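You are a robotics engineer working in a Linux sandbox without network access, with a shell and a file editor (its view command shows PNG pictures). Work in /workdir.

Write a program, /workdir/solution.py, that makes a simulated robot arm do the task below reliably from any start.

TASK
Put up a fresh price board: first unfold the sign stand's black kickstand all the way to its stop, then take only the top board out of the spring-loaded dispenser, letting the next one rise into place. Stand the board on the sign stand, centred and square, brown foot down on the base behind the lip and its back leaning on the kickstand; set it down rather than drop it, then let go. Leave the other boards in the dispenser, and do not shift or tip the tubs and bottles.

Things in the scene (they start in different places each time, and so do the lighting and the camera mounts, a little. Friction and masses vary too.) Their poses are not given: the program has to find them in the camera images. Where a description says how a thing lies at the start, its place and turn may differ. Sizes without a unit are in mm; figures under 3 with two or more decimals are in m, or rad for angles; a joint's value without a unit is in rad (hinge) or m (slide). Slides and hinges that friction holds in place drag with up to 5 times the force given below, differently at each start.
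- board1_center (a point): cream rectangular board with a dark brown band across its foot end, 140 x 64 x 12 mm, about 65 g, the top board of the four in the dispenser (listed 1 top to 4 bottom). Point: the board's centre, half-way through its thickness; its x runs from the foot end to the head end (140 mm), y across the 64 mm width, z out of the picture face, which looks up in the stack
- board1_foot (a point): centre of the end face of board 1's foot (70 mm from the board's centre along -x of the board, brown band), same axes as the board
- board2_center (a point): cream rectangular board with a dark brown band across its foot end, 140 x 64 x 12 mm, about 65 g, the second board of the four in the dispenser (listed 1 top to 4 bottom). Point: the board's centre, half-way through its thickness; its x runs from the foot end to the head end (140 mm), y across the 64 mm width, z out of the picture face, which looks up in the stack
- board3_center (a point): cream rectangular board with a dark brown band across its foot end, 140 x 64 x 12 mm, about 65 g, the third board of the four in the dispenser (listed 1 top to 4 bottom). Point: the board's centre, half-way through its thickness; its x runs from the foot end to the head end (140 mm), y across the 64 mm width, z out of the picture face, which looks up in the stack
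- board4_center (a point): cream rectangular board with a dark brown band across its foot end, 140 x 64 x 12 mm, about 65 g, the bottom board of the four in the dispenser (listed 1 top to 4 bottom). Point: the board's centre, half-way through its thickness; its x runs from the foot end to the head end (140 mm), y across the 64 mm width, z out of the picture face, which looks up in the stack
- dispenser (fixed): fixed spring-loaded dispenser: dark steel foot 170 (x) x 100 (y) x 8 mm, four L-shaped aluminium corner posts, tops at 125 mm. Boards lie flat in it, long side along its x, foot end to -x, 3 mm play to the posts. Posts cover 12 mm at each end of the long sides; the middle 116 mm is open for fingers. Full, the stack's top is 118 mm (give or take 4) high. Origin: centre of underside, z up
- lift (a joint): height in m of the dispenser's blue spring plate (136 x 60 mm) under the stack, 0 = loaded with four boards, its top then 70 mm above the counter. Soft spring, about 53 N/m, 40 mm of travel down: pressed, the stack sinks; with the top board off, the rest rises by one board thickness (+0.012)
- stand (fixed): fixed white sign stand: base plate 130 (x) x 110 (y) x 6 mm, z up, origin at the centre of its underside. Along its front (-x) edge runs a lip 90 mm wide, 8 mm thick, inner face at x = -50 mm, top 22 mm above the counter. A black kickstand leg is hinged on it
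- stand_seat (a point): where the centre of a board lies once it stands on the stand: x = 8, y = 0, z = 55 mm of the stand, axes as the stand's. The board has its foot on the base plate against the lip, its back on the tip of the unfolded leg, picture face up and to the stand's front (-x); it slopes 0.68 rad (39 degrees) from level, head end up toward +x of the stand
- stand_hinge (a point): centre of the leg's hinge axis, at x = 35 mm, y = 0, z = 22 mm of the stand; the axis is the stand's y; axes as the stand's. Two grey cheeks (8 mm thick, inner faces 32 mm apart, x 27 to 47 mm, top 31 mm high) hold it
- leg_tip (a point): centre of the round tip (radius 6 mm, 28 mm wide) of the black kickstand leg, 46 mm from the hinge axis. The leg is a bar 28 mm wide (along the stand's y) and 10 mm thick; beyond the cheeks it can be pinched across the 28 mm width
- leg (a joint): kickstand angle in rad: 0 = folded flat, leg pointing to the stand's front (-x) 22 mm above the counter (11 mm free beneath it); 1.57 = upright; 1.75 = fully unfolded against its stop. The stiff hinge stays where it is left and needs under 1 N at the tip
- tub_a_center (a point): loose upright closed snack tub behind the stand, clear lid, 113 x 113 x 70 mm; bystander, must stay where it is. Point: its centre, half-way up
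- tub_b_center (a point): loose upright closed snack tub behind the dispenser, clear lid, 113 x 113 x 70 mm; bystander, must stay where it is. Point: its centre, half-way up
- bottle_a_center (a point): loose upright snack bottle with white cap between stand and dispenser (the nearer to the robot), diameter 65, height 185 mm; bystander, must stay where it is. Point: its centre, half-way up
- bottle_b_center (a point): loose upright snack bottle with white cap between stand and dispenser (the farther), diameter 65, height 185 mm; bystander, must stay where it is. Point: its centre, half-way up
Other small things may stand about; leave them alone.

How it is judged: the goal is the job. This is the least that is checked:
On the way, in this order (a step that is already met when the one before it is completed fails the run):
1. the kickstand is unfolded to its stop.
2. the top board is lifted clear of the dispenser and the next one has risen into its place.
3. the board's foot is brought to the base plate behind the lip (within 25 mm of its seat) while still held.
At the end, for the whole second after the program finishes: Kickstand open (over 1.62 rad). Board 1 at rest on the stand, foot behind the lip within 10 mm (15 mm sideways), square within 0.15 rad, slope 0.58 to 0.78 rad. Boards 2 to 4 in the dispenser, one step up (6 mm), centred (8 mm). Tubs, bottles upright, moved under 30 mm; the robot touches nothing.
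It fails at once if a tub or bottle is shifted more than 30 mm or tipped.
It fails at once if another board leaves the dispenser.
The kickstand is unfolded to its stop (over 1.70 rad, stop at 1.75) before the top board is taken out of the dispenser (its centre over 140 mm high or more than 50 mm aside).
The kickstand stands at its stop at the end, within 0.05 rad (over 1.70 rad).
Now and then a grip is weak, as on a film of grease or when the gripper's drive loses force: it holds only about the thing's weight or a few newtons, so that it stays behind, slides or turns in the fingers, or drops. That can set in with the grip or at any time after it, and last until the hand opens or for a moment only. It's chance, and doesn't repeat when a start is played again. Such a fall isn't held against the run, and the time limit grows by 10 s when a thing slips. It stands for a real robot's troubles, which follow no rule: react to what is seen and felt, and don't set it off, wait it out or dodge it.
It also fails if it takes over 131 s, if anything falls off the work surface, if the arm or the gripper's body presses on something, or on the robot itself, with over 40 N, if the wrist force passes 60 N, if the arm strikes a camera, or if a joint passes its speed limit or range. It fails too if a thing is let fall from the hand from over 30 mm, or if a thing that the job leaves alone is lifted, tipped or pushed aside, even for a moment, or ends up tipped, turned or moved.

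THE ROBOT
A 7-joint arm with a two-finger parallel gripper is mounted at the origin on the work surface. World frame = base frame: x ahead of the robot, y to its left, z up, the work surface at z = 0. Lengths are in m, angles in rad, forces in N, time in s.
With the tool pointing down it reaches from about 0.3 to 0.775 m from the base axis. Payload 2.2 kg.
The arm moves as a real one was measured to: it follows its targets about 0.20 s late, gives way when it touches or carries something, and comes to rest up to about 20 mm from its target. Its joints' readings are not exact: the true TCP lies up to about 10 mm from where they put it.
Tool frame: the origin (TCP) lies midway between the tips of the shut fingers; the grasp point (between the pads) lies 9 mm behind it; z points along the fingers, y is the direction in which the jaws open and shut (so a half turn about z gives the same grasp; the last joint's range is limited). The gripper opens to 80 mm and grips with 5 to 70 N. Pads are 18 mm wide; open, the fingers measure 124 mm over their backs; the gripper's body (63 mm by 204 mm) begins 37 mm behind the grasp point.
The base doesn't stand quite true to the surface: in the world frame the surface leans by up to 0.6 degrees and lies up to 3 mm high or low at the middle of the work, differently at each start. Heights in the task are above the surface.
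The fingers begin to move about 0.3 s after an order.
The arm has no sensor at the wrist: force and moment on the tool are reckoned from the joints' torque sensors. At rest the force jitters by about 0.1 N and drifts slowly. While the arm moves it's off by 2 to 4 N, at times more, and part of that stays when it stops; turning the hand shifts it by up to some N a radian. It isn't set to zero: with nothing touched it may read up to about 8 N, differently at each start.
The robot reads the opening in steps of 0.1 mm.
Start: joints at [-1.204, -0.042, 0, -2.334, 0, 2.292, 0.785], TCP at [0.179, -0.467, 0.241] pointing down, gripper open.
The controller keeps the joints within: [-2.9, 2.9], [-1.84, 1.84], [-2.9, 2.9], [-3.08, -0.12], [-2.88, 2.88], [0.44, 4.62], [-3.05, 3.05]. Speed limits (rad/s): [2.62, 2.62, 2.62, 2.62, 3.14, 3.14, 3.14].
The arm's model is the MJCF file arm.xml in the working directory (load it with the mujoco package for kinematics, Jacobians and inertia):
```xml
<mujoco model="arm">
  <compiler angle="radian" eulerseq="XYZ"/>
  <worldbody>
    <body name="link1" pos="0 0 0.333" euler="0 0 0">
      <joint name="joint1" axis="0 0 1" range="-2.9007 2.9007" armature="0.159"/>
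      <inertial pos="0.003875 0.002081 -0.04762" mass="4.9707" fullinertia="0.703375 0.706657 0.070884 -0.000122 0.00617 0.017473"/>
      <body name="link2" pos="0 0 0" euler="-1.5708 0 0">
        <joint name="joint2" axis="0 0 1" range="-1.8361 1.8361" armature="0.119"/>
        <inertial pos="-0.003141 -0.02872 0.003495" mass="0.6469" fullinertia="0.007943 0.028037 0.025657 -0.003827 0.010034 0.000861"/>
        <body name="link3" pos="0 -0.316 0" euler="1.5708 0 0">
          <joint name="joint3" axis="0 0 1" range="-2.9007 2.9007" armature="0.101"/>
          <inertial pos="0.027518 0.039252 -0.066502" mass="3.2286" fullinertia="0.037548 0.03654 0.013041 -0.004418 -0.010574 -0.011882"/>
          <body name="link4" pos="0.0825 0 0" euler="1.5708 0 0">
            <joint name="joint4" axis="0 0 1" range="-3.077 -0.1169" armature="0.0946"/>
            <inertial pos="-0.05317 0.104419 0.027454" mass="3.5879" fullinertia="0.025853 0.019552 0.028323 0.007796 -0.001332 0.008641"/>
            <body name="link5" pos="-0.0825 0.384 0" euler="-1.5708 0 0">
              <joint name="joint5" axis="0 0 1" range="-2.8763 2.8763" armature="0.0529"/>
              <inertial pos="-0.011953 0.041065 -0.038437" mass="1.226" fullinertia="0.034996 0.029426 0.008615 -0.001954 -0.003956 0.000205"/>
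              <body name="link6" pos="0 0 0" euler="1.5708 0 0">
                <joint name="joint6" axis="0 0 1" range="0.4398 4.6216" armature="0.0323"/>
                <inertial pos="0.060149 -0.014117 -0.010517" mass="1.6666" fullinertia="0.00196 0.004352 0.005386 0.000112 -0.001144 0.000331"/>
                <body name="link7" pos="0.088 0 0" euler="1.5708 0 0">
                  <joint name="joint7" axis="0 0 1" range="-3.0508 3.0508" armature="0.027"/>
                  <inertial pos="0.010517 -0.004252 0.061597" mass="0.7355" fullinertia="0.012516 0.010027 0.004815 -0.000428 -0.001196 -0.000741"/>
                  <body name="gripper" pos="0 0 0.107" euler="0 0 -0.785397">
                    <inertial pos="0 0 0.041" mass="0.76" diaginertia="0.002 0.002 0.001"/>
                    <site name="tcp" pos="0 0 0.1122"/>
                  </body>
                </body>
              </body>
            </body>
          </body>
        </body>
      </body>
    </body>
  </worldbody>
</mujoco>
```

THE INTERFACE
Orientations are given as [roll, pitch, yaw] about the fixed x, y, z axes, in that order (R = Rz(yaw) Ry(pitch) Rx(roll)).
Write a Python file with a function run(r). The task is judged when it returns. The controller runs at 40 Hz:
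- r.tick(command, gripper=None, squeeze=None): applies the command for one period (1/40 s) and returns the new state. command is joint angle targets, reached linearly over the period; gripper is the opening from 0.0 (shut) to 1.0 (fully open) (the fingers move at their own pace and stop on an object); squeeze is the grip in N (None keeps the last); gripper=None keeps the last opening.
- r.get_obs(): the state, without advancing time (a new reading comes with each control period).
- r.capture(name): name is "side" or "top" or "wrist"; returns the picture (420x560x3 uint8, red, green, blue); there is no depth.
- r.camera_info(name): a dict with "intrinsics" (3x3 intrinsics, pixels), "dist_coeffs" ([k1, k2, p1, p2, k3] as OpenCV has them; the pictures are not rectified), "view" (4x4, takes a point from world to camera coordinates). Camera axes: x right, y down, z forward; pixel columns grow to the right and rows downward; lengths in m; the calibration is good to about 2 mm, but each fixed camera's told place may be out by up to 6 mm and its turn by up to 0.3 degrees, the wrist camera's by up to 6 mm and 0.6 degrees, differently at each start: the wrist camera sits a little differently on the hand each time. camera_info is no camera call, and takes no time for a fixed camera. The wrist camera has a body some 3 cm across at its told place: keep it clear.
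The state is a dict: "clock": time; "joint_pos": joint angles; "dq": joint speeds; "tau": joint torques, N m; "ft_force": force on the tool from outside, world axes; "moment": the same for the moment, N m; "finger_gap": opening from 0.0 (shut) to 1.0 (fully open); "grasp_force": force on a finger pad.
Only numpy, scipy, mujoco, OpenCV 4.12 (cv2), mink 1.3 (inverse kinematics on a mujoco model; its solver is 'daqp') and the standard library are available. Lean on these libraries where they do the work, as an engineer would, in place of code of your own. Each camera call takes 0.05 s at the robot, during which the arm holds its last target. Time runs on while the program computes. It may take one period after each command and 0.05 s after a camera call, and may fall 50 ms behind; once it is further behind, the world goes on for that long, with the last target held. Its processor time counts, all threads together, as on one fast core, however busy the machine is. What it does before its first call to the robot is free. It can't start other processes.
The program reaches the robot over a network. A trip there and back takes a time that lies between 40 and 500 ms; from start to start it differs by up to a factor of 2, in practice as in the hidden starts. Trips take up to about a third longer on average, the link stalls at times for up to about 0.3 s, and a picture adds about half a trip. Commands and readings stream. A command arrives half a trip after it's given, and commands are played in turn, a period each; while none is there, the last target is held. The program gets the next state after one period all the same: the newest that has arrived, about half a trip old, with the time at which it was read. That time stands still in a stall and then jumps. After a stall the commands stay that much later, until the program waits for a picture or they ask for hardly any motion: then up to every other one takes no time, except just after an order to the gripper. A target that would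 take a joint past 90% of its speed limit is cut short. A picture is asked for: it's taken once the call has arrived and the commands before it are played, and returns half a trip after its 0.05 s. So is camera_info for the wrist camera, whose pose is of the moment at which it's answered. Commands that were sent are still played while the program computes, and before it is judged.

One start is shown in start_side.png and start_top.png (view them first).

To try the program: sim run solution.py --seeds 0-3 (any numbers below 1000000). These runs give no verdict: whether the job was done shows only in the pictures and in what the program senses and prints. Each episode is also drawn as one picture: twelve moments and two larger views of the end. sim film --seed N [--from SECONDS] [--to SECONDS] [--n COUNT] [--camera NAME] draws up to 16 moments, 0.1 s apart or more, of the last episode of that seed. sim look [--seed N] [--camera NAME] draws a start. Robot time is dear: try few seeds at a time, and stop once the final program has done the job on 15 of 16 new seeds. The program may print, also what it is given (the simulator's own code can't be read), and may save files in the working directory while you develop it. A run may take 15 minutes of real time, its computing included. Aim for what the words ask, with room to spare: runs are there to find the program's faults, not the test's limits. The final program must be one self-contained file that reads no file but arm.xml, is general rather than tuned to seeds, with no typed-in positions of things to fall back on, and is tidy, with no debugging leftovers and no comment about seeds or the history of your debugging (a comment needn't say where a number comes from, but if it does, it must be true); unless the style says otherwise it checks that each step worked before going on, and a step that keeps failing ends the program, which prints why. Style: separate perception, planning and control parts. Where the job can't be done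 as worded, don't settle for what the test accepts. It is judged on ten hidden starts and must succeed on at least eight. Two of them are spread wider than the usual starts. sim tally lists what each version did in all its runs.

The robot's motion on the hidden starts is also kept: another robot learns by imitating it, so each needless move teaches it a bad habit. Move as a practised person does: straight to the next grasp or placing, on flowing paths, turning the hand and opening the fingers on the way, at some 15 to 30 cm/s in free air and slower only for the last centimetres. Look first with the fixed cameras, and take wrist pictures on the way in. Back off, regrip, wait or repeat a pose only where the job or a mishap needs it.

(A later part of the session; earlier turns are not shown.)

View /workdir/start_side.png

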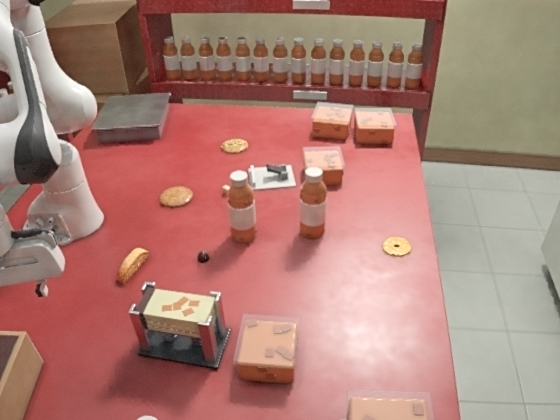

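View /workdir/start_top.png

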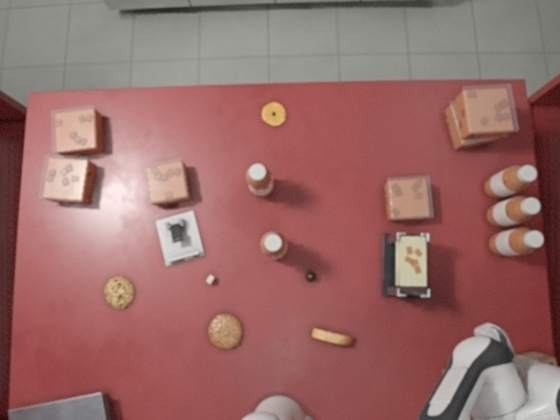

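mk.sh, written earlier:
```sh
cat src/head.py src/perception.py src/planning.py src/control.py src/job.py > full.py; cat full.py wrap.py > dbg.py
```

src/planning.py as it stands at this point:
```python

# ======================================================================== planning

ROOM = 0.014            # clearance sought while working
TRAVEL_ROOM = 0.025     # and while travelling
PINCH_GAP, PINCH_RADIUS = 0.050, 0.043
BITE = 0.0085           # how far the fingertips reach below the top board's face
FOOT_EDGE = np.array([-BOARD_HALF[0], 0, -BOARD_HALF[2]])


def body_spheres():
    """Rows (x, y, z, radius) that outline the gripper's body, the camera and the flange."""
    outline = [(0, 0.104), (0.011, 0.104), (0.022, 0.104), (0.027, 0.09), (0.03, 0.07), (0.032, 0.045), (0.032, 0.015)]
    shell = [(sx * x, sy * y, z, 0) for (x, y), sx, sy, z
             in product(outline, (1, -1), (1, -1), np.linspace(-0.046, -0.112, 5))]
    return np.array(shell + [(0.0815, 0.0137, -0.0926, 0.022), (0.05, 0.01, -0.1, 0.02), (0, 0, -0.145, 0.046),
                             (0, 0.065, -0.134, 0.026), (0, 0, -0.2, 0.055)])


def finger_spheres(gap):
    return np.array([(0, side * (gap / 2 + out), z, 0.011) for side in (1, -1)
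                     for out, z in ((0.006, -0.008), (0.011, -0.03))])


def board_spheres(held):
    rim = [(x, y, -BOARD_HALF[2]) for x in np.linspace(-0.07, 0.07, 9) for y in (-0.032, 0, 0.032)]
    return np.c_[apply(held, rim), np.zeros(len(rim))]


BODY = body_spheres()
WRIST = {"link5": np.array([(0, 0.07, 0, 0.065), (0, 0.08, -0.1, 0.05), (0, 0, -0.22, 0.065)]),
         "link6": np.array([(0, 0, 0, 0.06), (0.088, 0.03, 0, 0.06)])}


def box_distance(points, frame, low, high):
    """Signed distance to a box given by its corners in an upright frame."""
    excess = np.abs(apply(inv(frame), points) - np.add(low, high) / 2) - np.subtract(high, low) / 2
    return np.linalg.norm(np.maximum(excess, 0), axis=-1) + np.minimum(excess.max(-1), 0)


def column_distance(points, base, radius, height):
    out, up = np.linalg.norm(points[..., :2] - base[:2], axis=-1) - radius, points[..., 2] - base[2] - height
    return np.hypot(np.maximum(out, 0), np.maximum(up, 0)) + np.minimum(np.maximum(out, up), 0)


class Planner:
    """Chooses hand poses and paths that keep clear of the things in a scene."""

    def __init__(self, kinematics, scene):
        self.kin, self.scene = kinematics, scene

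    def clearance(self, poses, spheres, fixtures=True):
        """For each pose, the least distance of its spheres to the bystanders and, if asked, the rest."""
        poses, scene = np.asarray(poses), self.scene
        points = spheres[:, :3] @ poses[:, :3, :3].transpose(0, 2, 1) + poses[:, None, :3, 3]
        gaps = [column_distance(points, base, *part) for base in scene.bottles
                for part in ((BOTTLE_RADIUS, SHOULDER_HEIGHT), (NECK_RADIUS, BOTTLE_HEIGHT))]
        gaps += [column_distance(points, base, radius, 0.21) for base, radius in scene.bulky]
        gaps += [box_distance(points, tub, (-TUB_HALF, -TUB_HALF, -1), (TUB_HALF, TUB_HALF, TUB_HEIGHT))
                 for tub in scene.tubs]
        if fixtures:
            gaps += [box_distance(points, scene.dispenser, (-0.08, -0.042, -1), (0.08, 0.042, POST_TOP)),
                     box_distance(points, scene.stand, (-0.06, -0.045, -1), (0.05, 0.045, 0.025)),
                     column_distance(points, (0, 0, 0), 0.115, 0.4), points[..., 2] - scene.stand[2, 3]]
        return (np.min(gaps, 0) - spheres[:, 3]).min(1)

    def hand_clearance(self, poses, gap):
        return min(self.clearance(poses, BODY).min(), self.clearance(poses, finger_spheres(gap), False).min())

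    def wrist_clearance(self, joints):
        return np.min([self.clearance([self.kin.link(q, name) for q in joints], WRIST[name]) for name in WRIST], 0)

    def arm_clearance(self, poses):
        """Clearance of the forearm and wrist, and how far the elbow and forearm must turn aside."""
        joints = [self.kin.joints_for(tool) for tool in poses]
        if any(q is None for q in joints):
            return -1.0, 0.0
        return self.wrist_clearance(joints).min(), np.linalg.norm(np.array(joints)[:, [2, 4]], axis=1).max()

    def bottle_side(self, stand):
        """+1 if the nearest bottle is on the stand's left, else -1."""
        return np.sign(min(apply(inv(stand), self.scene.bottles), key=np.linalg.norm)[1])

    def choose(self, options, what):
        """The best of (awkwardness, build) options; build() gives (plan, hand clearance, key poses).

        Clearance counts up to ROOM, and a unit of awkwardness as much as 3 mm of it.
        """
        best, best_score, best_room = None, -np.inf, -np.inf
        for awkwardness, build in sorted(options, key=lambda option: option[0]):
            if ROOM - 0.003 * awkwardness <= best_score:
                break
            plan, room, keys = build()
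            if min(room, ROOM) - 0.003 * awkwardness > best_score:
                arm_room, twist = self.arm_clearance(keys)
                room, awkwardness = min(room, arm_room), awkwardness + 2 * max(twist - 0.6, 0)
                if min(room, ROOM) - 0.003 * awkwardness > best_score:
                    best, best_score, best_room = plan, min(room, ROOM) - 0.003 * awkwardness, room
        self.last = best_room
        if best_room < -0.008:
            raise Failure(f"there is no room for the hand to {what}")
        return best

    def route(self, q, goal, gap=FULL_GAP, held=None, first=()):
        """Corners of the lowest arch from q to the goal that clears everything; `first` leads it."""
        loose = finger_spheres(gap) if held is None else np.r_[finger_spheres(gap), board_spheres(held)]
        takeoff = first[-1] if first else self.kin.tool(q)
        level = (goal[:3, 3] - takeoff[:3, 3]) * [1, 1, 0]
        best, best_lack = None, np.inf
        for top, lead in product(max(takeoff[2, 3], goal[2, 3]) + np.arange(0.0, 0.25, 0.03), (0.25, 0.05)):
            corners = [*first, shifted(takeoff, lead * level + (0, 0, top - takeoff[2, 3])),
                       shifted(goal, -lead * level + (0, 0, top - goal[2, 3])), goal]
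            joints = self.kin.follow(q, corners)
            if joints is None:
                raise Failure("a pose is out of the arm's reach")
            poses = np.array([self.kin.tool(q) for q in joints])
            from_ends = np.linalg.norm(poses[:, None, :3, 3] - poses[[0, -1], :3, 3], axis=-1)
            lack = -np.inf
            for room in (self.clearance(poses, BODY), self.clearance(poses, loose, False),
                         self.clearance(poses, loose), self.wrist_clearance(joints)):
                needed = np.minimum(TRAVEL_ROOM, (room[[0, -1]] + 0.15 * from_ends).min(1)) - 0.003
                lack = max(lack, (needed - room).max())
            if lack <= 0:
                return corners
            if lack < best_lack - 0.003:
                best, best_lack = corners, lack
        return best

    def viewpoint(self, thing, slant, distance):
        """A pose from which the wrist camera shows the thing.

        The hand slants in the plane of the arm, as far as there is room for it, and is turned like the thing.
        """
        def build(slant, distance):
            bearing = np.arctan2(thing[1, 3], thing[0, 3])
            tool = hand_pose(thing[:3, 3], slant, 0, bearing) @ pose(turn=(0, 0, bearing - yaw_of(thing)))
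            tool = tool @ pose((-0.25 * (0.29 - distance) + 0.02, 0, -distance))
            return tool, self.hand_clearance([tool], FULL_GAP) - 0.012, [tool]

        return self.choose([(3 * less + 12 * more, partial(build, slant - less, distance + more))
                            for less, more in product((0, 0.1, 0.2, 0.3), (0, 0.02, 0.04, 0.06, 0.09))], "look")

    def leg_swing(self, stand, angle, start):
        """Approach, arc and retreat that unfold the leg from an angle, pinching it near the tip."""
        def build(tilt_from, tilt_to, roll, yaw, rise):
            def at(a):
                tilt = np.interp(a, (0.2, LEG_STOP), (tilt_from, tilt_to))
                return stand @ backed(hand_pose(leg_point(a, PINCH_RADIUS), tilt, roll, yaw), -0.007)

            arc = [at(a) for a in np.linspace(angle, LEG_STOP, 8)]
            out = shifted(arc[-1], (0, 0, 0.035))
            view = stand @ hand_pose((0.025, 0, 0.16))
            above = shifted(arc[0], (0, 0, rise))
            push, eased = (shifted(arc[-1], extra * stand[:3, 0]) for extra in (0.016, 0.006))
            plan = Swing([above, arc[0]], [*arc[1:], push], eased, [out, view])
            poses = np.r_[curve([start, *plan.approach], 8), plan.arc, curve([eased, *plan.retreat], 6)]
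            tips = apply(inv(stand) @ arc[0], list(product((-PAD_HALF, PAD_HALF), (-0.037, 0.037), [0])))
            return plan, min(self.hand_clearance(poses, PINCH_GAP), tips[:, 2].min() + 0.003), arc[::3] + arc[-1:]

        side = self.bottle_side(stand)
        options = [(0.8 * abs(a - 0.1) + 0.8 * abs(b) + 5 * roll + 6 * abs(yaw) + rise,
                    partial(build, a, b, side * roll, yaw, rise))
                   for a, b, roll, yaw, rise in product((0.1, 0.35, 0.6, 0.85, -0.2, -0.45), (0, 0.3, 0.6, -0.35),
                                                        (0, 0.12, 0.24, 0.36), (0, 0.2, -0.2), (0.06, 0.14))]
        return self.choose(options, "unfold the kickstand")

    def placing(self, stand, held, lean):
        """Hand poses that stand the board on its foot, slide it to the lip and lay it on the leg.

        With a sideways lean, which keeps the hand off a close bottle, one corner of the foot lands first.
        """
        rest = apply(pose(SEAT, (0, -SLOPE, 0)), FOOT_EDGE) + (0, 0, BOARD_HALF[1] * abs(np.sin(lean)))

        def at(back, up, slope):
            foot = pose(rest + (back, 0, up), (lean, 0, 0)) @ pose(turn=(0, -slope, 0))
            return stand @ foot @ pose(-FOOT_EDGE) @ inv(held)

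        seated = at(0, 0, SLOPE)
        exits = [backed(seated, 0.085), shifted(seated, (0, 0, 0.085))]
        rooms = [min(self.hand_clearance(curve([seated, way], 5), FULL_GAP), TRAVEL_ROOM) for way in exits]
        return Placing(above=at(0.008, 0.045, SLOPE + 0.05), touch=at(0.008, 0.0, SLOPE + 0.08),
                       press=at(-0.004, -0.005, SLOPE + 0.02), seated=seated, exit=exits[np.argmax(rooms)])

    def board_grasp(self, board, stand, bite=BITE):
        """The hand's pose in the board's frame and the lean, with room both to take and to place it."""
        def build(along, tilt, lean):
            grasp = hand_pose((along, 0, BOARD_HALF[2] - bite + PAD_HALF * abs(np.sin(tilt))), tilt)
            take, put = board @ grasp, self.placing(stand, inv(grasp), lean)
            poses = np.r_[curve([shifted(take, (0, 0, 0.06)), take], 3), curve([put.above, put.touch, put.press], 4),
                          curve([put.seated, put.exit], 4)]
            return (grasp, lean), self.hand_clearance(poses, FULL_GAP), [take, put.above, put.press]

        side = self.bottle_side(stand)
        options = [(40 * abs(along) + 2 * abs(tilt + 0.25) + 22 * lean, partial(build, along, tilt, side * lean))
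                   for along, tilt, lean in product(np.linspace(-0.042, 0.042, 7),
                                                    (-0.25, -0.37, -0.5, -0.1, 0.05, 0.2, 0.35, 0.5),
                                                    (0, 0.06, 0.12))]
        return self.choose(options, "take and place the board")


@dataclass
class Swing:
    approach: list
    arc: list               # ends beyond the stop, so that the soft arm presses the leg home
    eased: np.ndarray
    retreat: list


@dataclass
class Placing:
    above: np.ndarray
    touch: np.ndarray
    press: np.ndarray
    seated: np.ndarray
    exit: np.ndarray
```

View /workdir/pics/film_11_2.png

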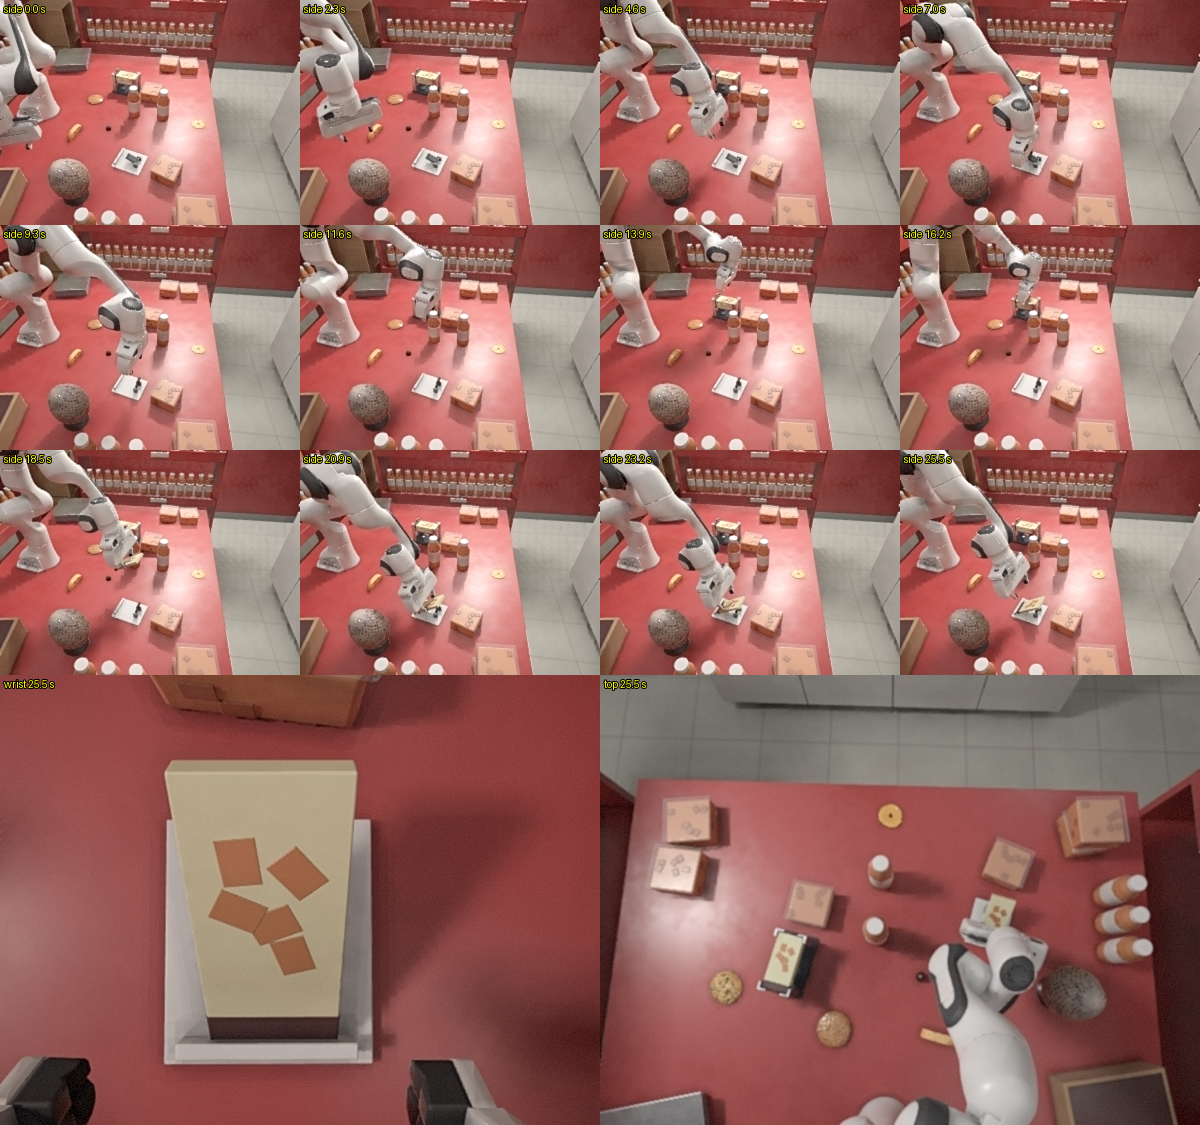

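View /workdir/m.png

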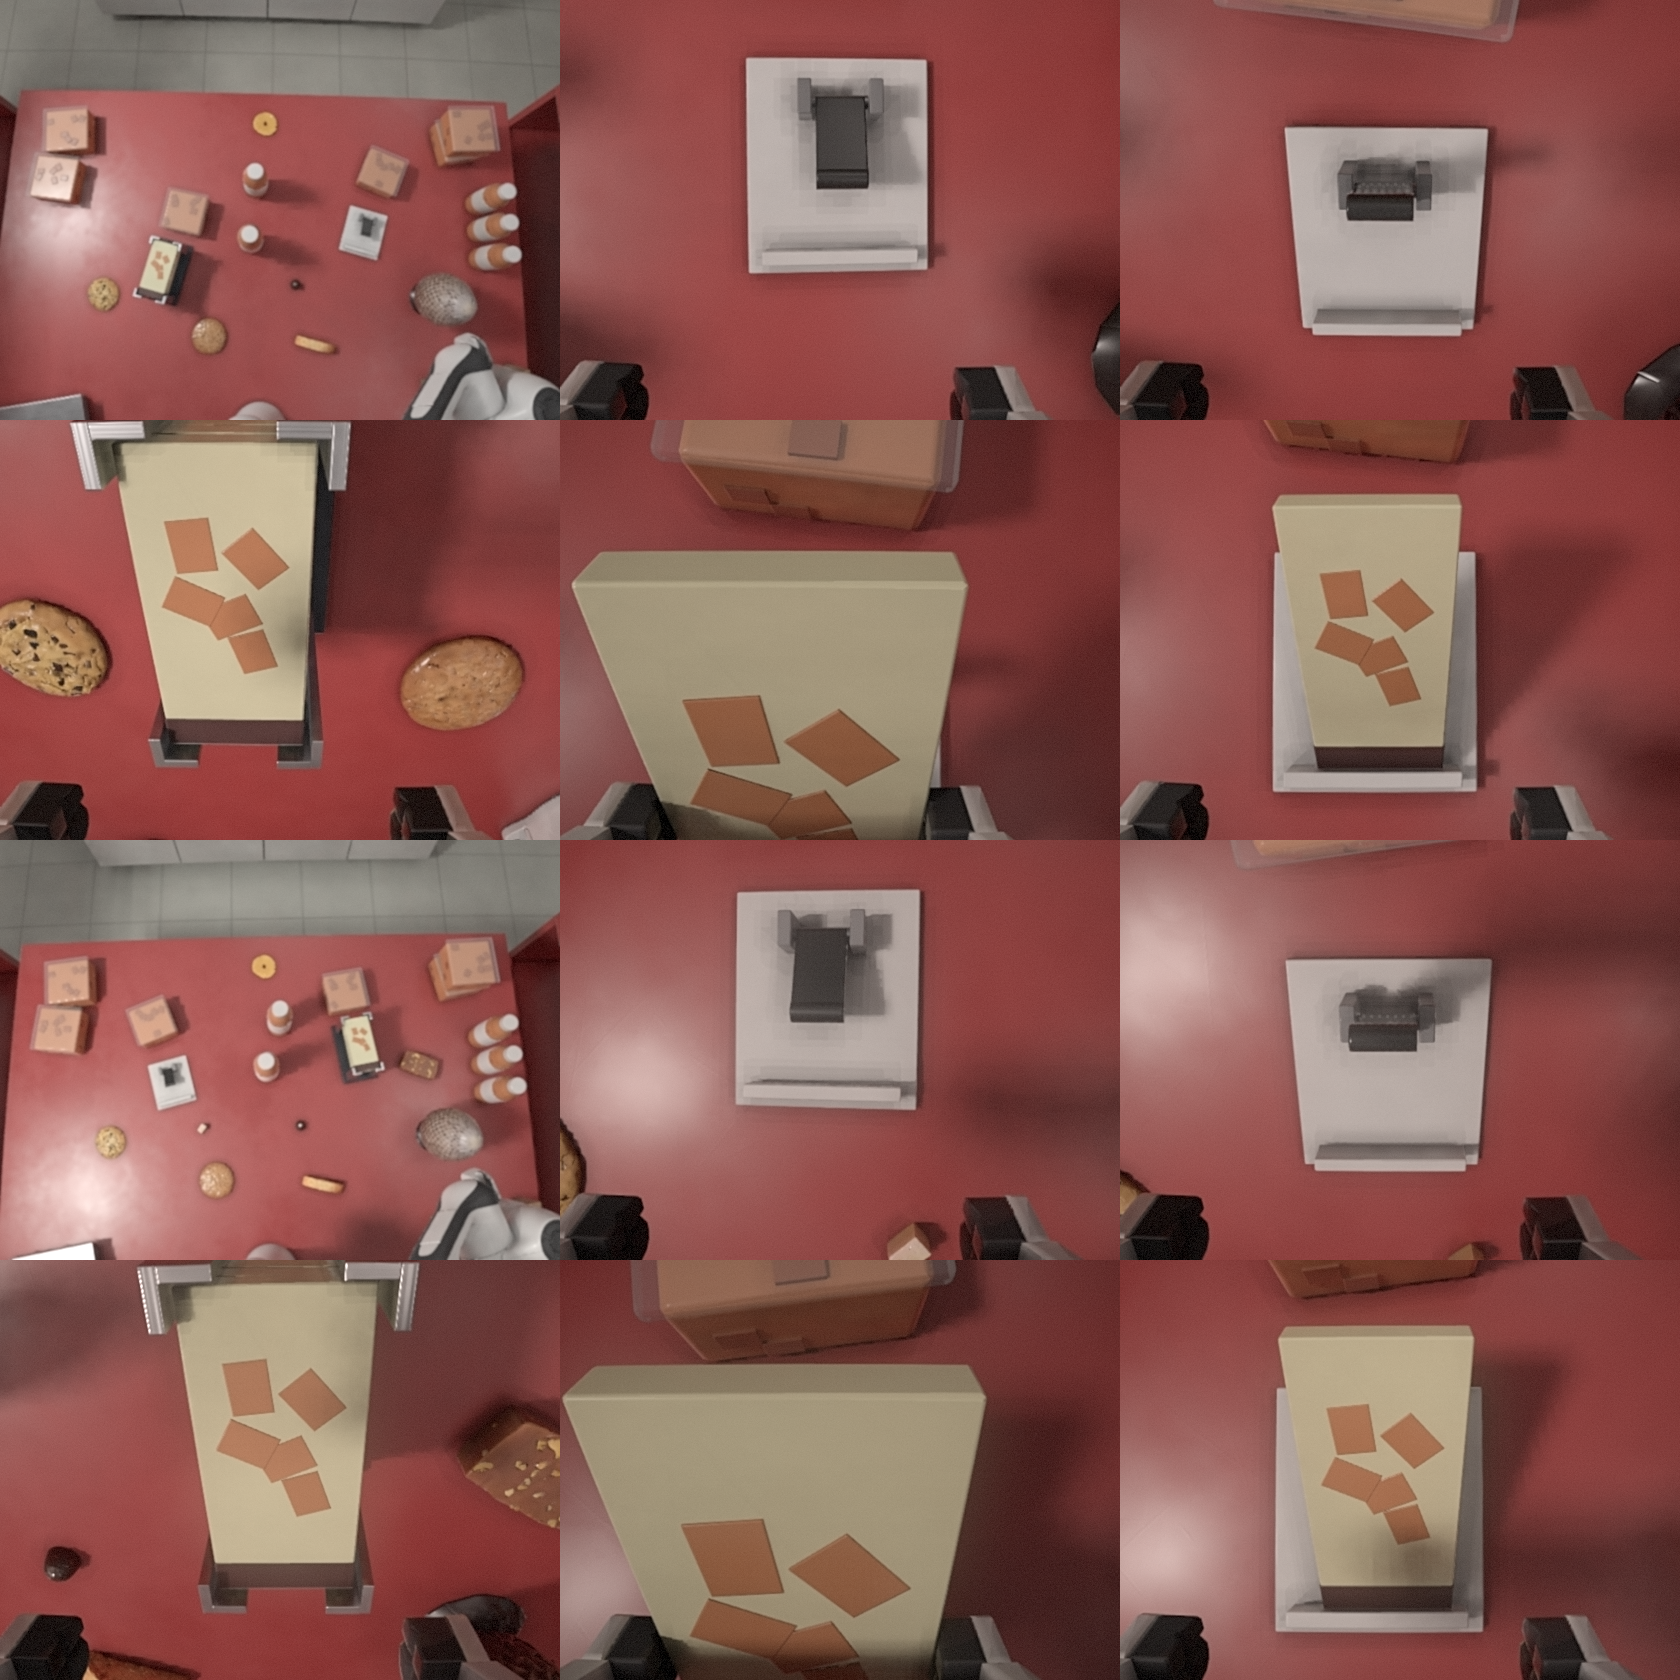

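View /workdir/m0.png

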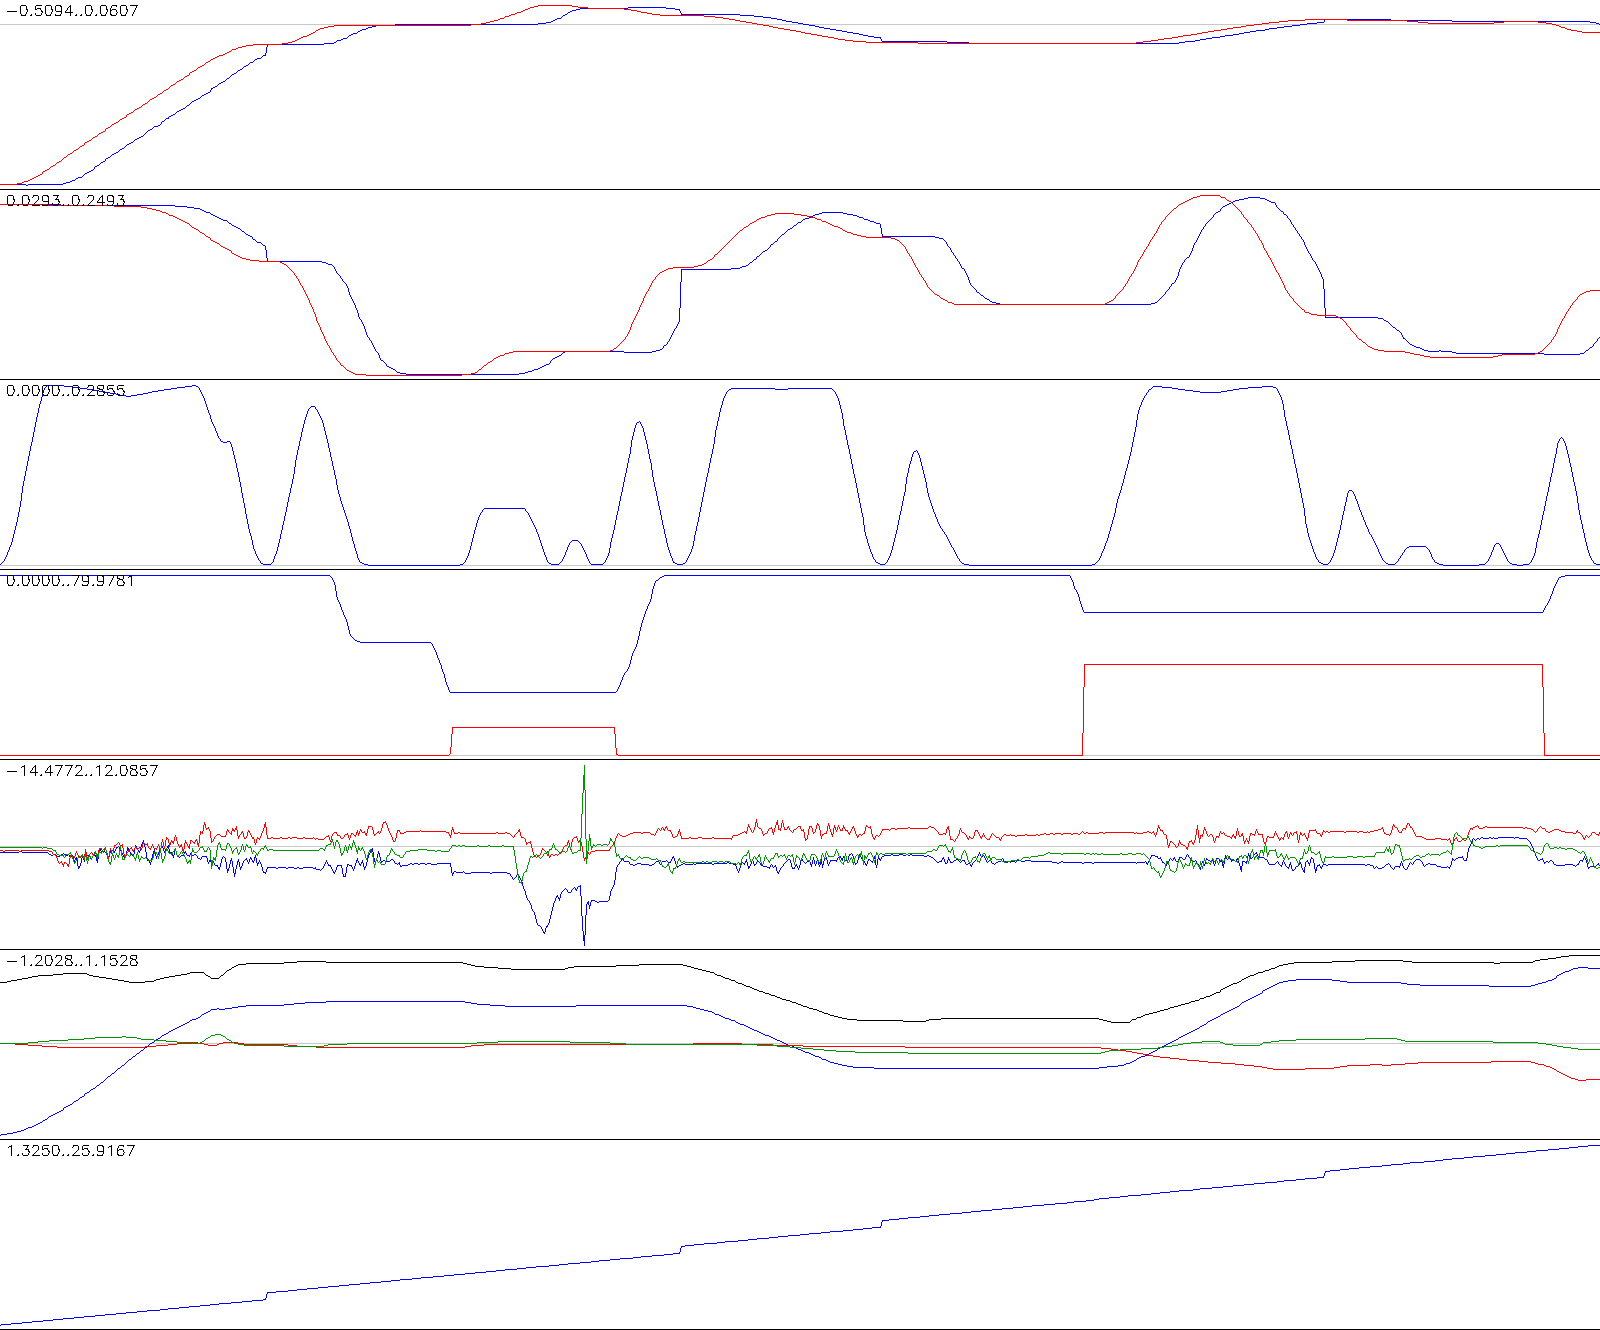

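```bash
cd /workdir; sed -i 's/for extra in (0.016, 0.006)/for extra in (0.02, 0.007)/' src/planning.py; sh mk.sh; sim run dbg.py --seeds 4,113,102,79,7,67 | grep -v fingers
```

```text
seed 4: ran (25.36 s, 3.62 s of it while the program computed)
  peaks (forces smoothed over 0.04 s; joint_speed as a share of its limit): {'wrist_N': 13.11, 'joint_speed': 0.43}
  printed:
       4.4    # stand [ 557.735 -132.403    7.258] 1.0
       4.4 s  kickstand at 0.41 rad
       4.4    # room 0.013
       8.8    # pinch 29.295 [-0.088 -2.847  1.171]
      12.5    # stand [ 554.817 -136.412    7.542] 0.958
      12.5 s  kickstand at its stop (1.78 rad)
      16.1    # board [680.788 198.024 122.482] [-0.011  0.006 -0.249] 0.981
      16.1    # room 0.012 0.042 -0.25 0.12
      20.6    # settled [-0.075  0.215 -1.708]
      21.6    # grip 63.253 [-0.069  0.212 -1.704]
    Stopped: lost
    d/r_550_-130.pkl
seed 113: ran (15.83 s, 2.9 s of it while the program computed)
  peaks (forces smoothed over 0.04 s; joint_speed as a share of its limit): {'wrist_N': 16.11, 'joint_speed': 0.4}
  printed:
       4.3    # stand [ 448.554 -145.534    5.997] 1.0
       4.3 s  kickstand at 0.19 rad
       4.3    # room 0.006
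       9.7    # pinch 29.092 [ 0.128 -2.411  1.072]
      13.6    # stand [ 444.801 -150.152    4.652] 0.983
      13.6 s  kickstand at its stop (1.77 rad)
    Stopped: there is no room for the hand to take and place the board
    d/r_450_-140.pkl
seed 102: ran (36.55 s, 5.52 s of it while the program computed)
  peaks (forces smoothed over 0.04 s; joint_speed as a share of its limit): {'wrist_N': 15.17, 'joint_speed': 0.41}
  printed:
       4.4    # stand [ 578.592 -121.289    2.189] 1.0
       4.4 s  kickstand at 0.12 rad
       4.4    # room 0.003
       9.3    # pinch 28.889 [ 0.42  -1.425  1.026]
      13.1    # stand [ 575.607 -125.334    2.055] 0.992
      13.1 s  kickstand at 1.71 rad
      13.1    # room 0.011
      16.7    # pinch 31.322 [0.007 1.641 2.113]
      19.7    # stand [ 575.439 -126.194    1.695] 0.992
      19.7 s  kickstand at its stop (1.77 rad)
      23.3    # board [549.703 270.35  119.288] [-0.013  0.004 -0.11 ] 0.942
      23.3    # room 0.011 0.042 -0.5 0.12
      25.5    # settled [-0.011  0.08   0.894]
      26.5    # grip 63.05 [0.024 0.072 0.841]
      30.7    # inhand [ 0.991  1.342 -0.634] [ 0.016 -0.031 -0.02 ] 0.525
      32.8    # pressed [7.282 0.192 7.049]
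      35.0    # final [ 2.585 -3.652  0.095] [-0.011 -0.658  0.006] 0.725
    d/r_580_-113.pkl
seed 79: ran (32.35 s, 3.74 s of it while the program computed)
  peaks (forces smoothed over 0.04 s; joint_speed as a share of its limit): {'wrist_N': 22.42, 'joint_speed': 0.39}
  printed:
       4.8    # stand [581.668 101.863   3.121] 1.0
       4.8 s  kickstand at 0.28 rad
       4.8    # room 0.01
       9.4    # pinch 29.194 [ 0.703 -1.669  1.418]
      13.1    # stand [580.099  99.705   3.388] 0.992
      13.1 s  kickstand at its stop (1.72 rad)
      16.9    # board [ 515.959 -347.743  119.364] [-0.02   0.014 -0.292] 0.928
      16.9    # room 0.016 0.042 -0.5 -0.12
      21.1    # settled [-0.637 -0.431 -1.45 ]
      22.2    # grip 63.151 [-0.274  0.126 -1.451]
      26.5    # inhand [7.029 0.98  0.581] [-0.029 -0.014  0.   ] 0.251
      28.6    # pressed [ 9.246 -0.335 10.078]
      30.8    # final [ 1.542 -0.023  0.041] [-0.037 -0.677  0.009] 0.705
    d/r_575_105.pkl
seed 7: ran (26.2 s, 0.93 s of it while the program computed)
  peaks (forces smoothed over 0.04 s; joint_speed as a share of its limit): {'wrist_N': 12.92, 'joint_speed': 0.37}
  printed:
       4.8    # stand [583.644 154.368   7.558] 1.0
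       4.8 s  kickstand at 0.45 rad
       4.8    # room 0.013
       7.5    # pinch 28.484 [ 0.359 -0.357  1.122]
      11.0    # stand [582.431 151.677   8.244] 0.992
      11.0 s  kickstand at its stop (1.76 rad)
      13.6    # board [ 528.529 -116.315  116.772] [ 0.003  0.002 -0.167] 0.971
      13.6    # room 0.016 0.0 -0.25 -0.0
      16.4    # settled [-1.118  0.616  0.909]
      17.4    # grip 63.151 [-1.156  0.672 -0.359]
      20.5    # inhand [ 1.481  0.795 -0.502] [ 0.001 -0.009  0.   ] 0.696
      22.6    # pressed [ 5.775 -2.298  5.474]
      24.7    # final [ 2.07  -2.212 -2.552] [ 0.003 -0.67   0.   ] 0.638
    d/r_580_155.pkl
seed 67: ran (27.41 s, 0.8 s of it while the program computed)
  peaks (forces smoothed over 0.04 s; joint_speed as a share of its limit): {'wrist_N': 17.1, 'joint_speed': 0.44}
  printed:
       5.0    # stand [420.394 128.933   3.35 ] 1.0
       5.0 s  kickstand at 0.23 rad
       5.0    # room 0.022
       7.8    # pinch 27.774 [0.68  0.183 0.55 ]
      11.5    # stand [419.289 126.542   3.638] 0.992
      11.5 s  kickstand at its stop (1.78 rad)
      14.8    # board [ 447.41  -331.828  115.519] [-0.001  0.01  -0.125] 0.981
      14.8    # room 0.028 0.0 -0.1 -0.0
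      16.5    # settled [ 0.074 -0.128  0.95 ]
      17.5    # grip 63.151 [ 0.069 -0.302  0.861]
      21.5    # inhand [ 1.356 -0.149 -0.485] [-0.002 -0.012  0.   ] 0.796
      23.5    # pressed [5.547 0.516 4.208]
      25.8    # final [ 1.676  2.552 -2.638] [ 0.026 -0.665 -0.01 ] 0.855
    d/r_420_133.pkl
seed 4 drawn, picture: /workdir/pics/film_17_4.png
seed 7 drawn, picture: /workdir/pics/film_17_7.png
seed 67 drawn, picture: /workdir/pics/film_17_67.png
seed 79 drawn, picture: /workdir/pics/film_17_79.png
seed 102 drawn, picture: /workdir/pics/film_17_102.png
seed 113 drawn, picture: /workdir/pics/film_17_113.png
6 run
```

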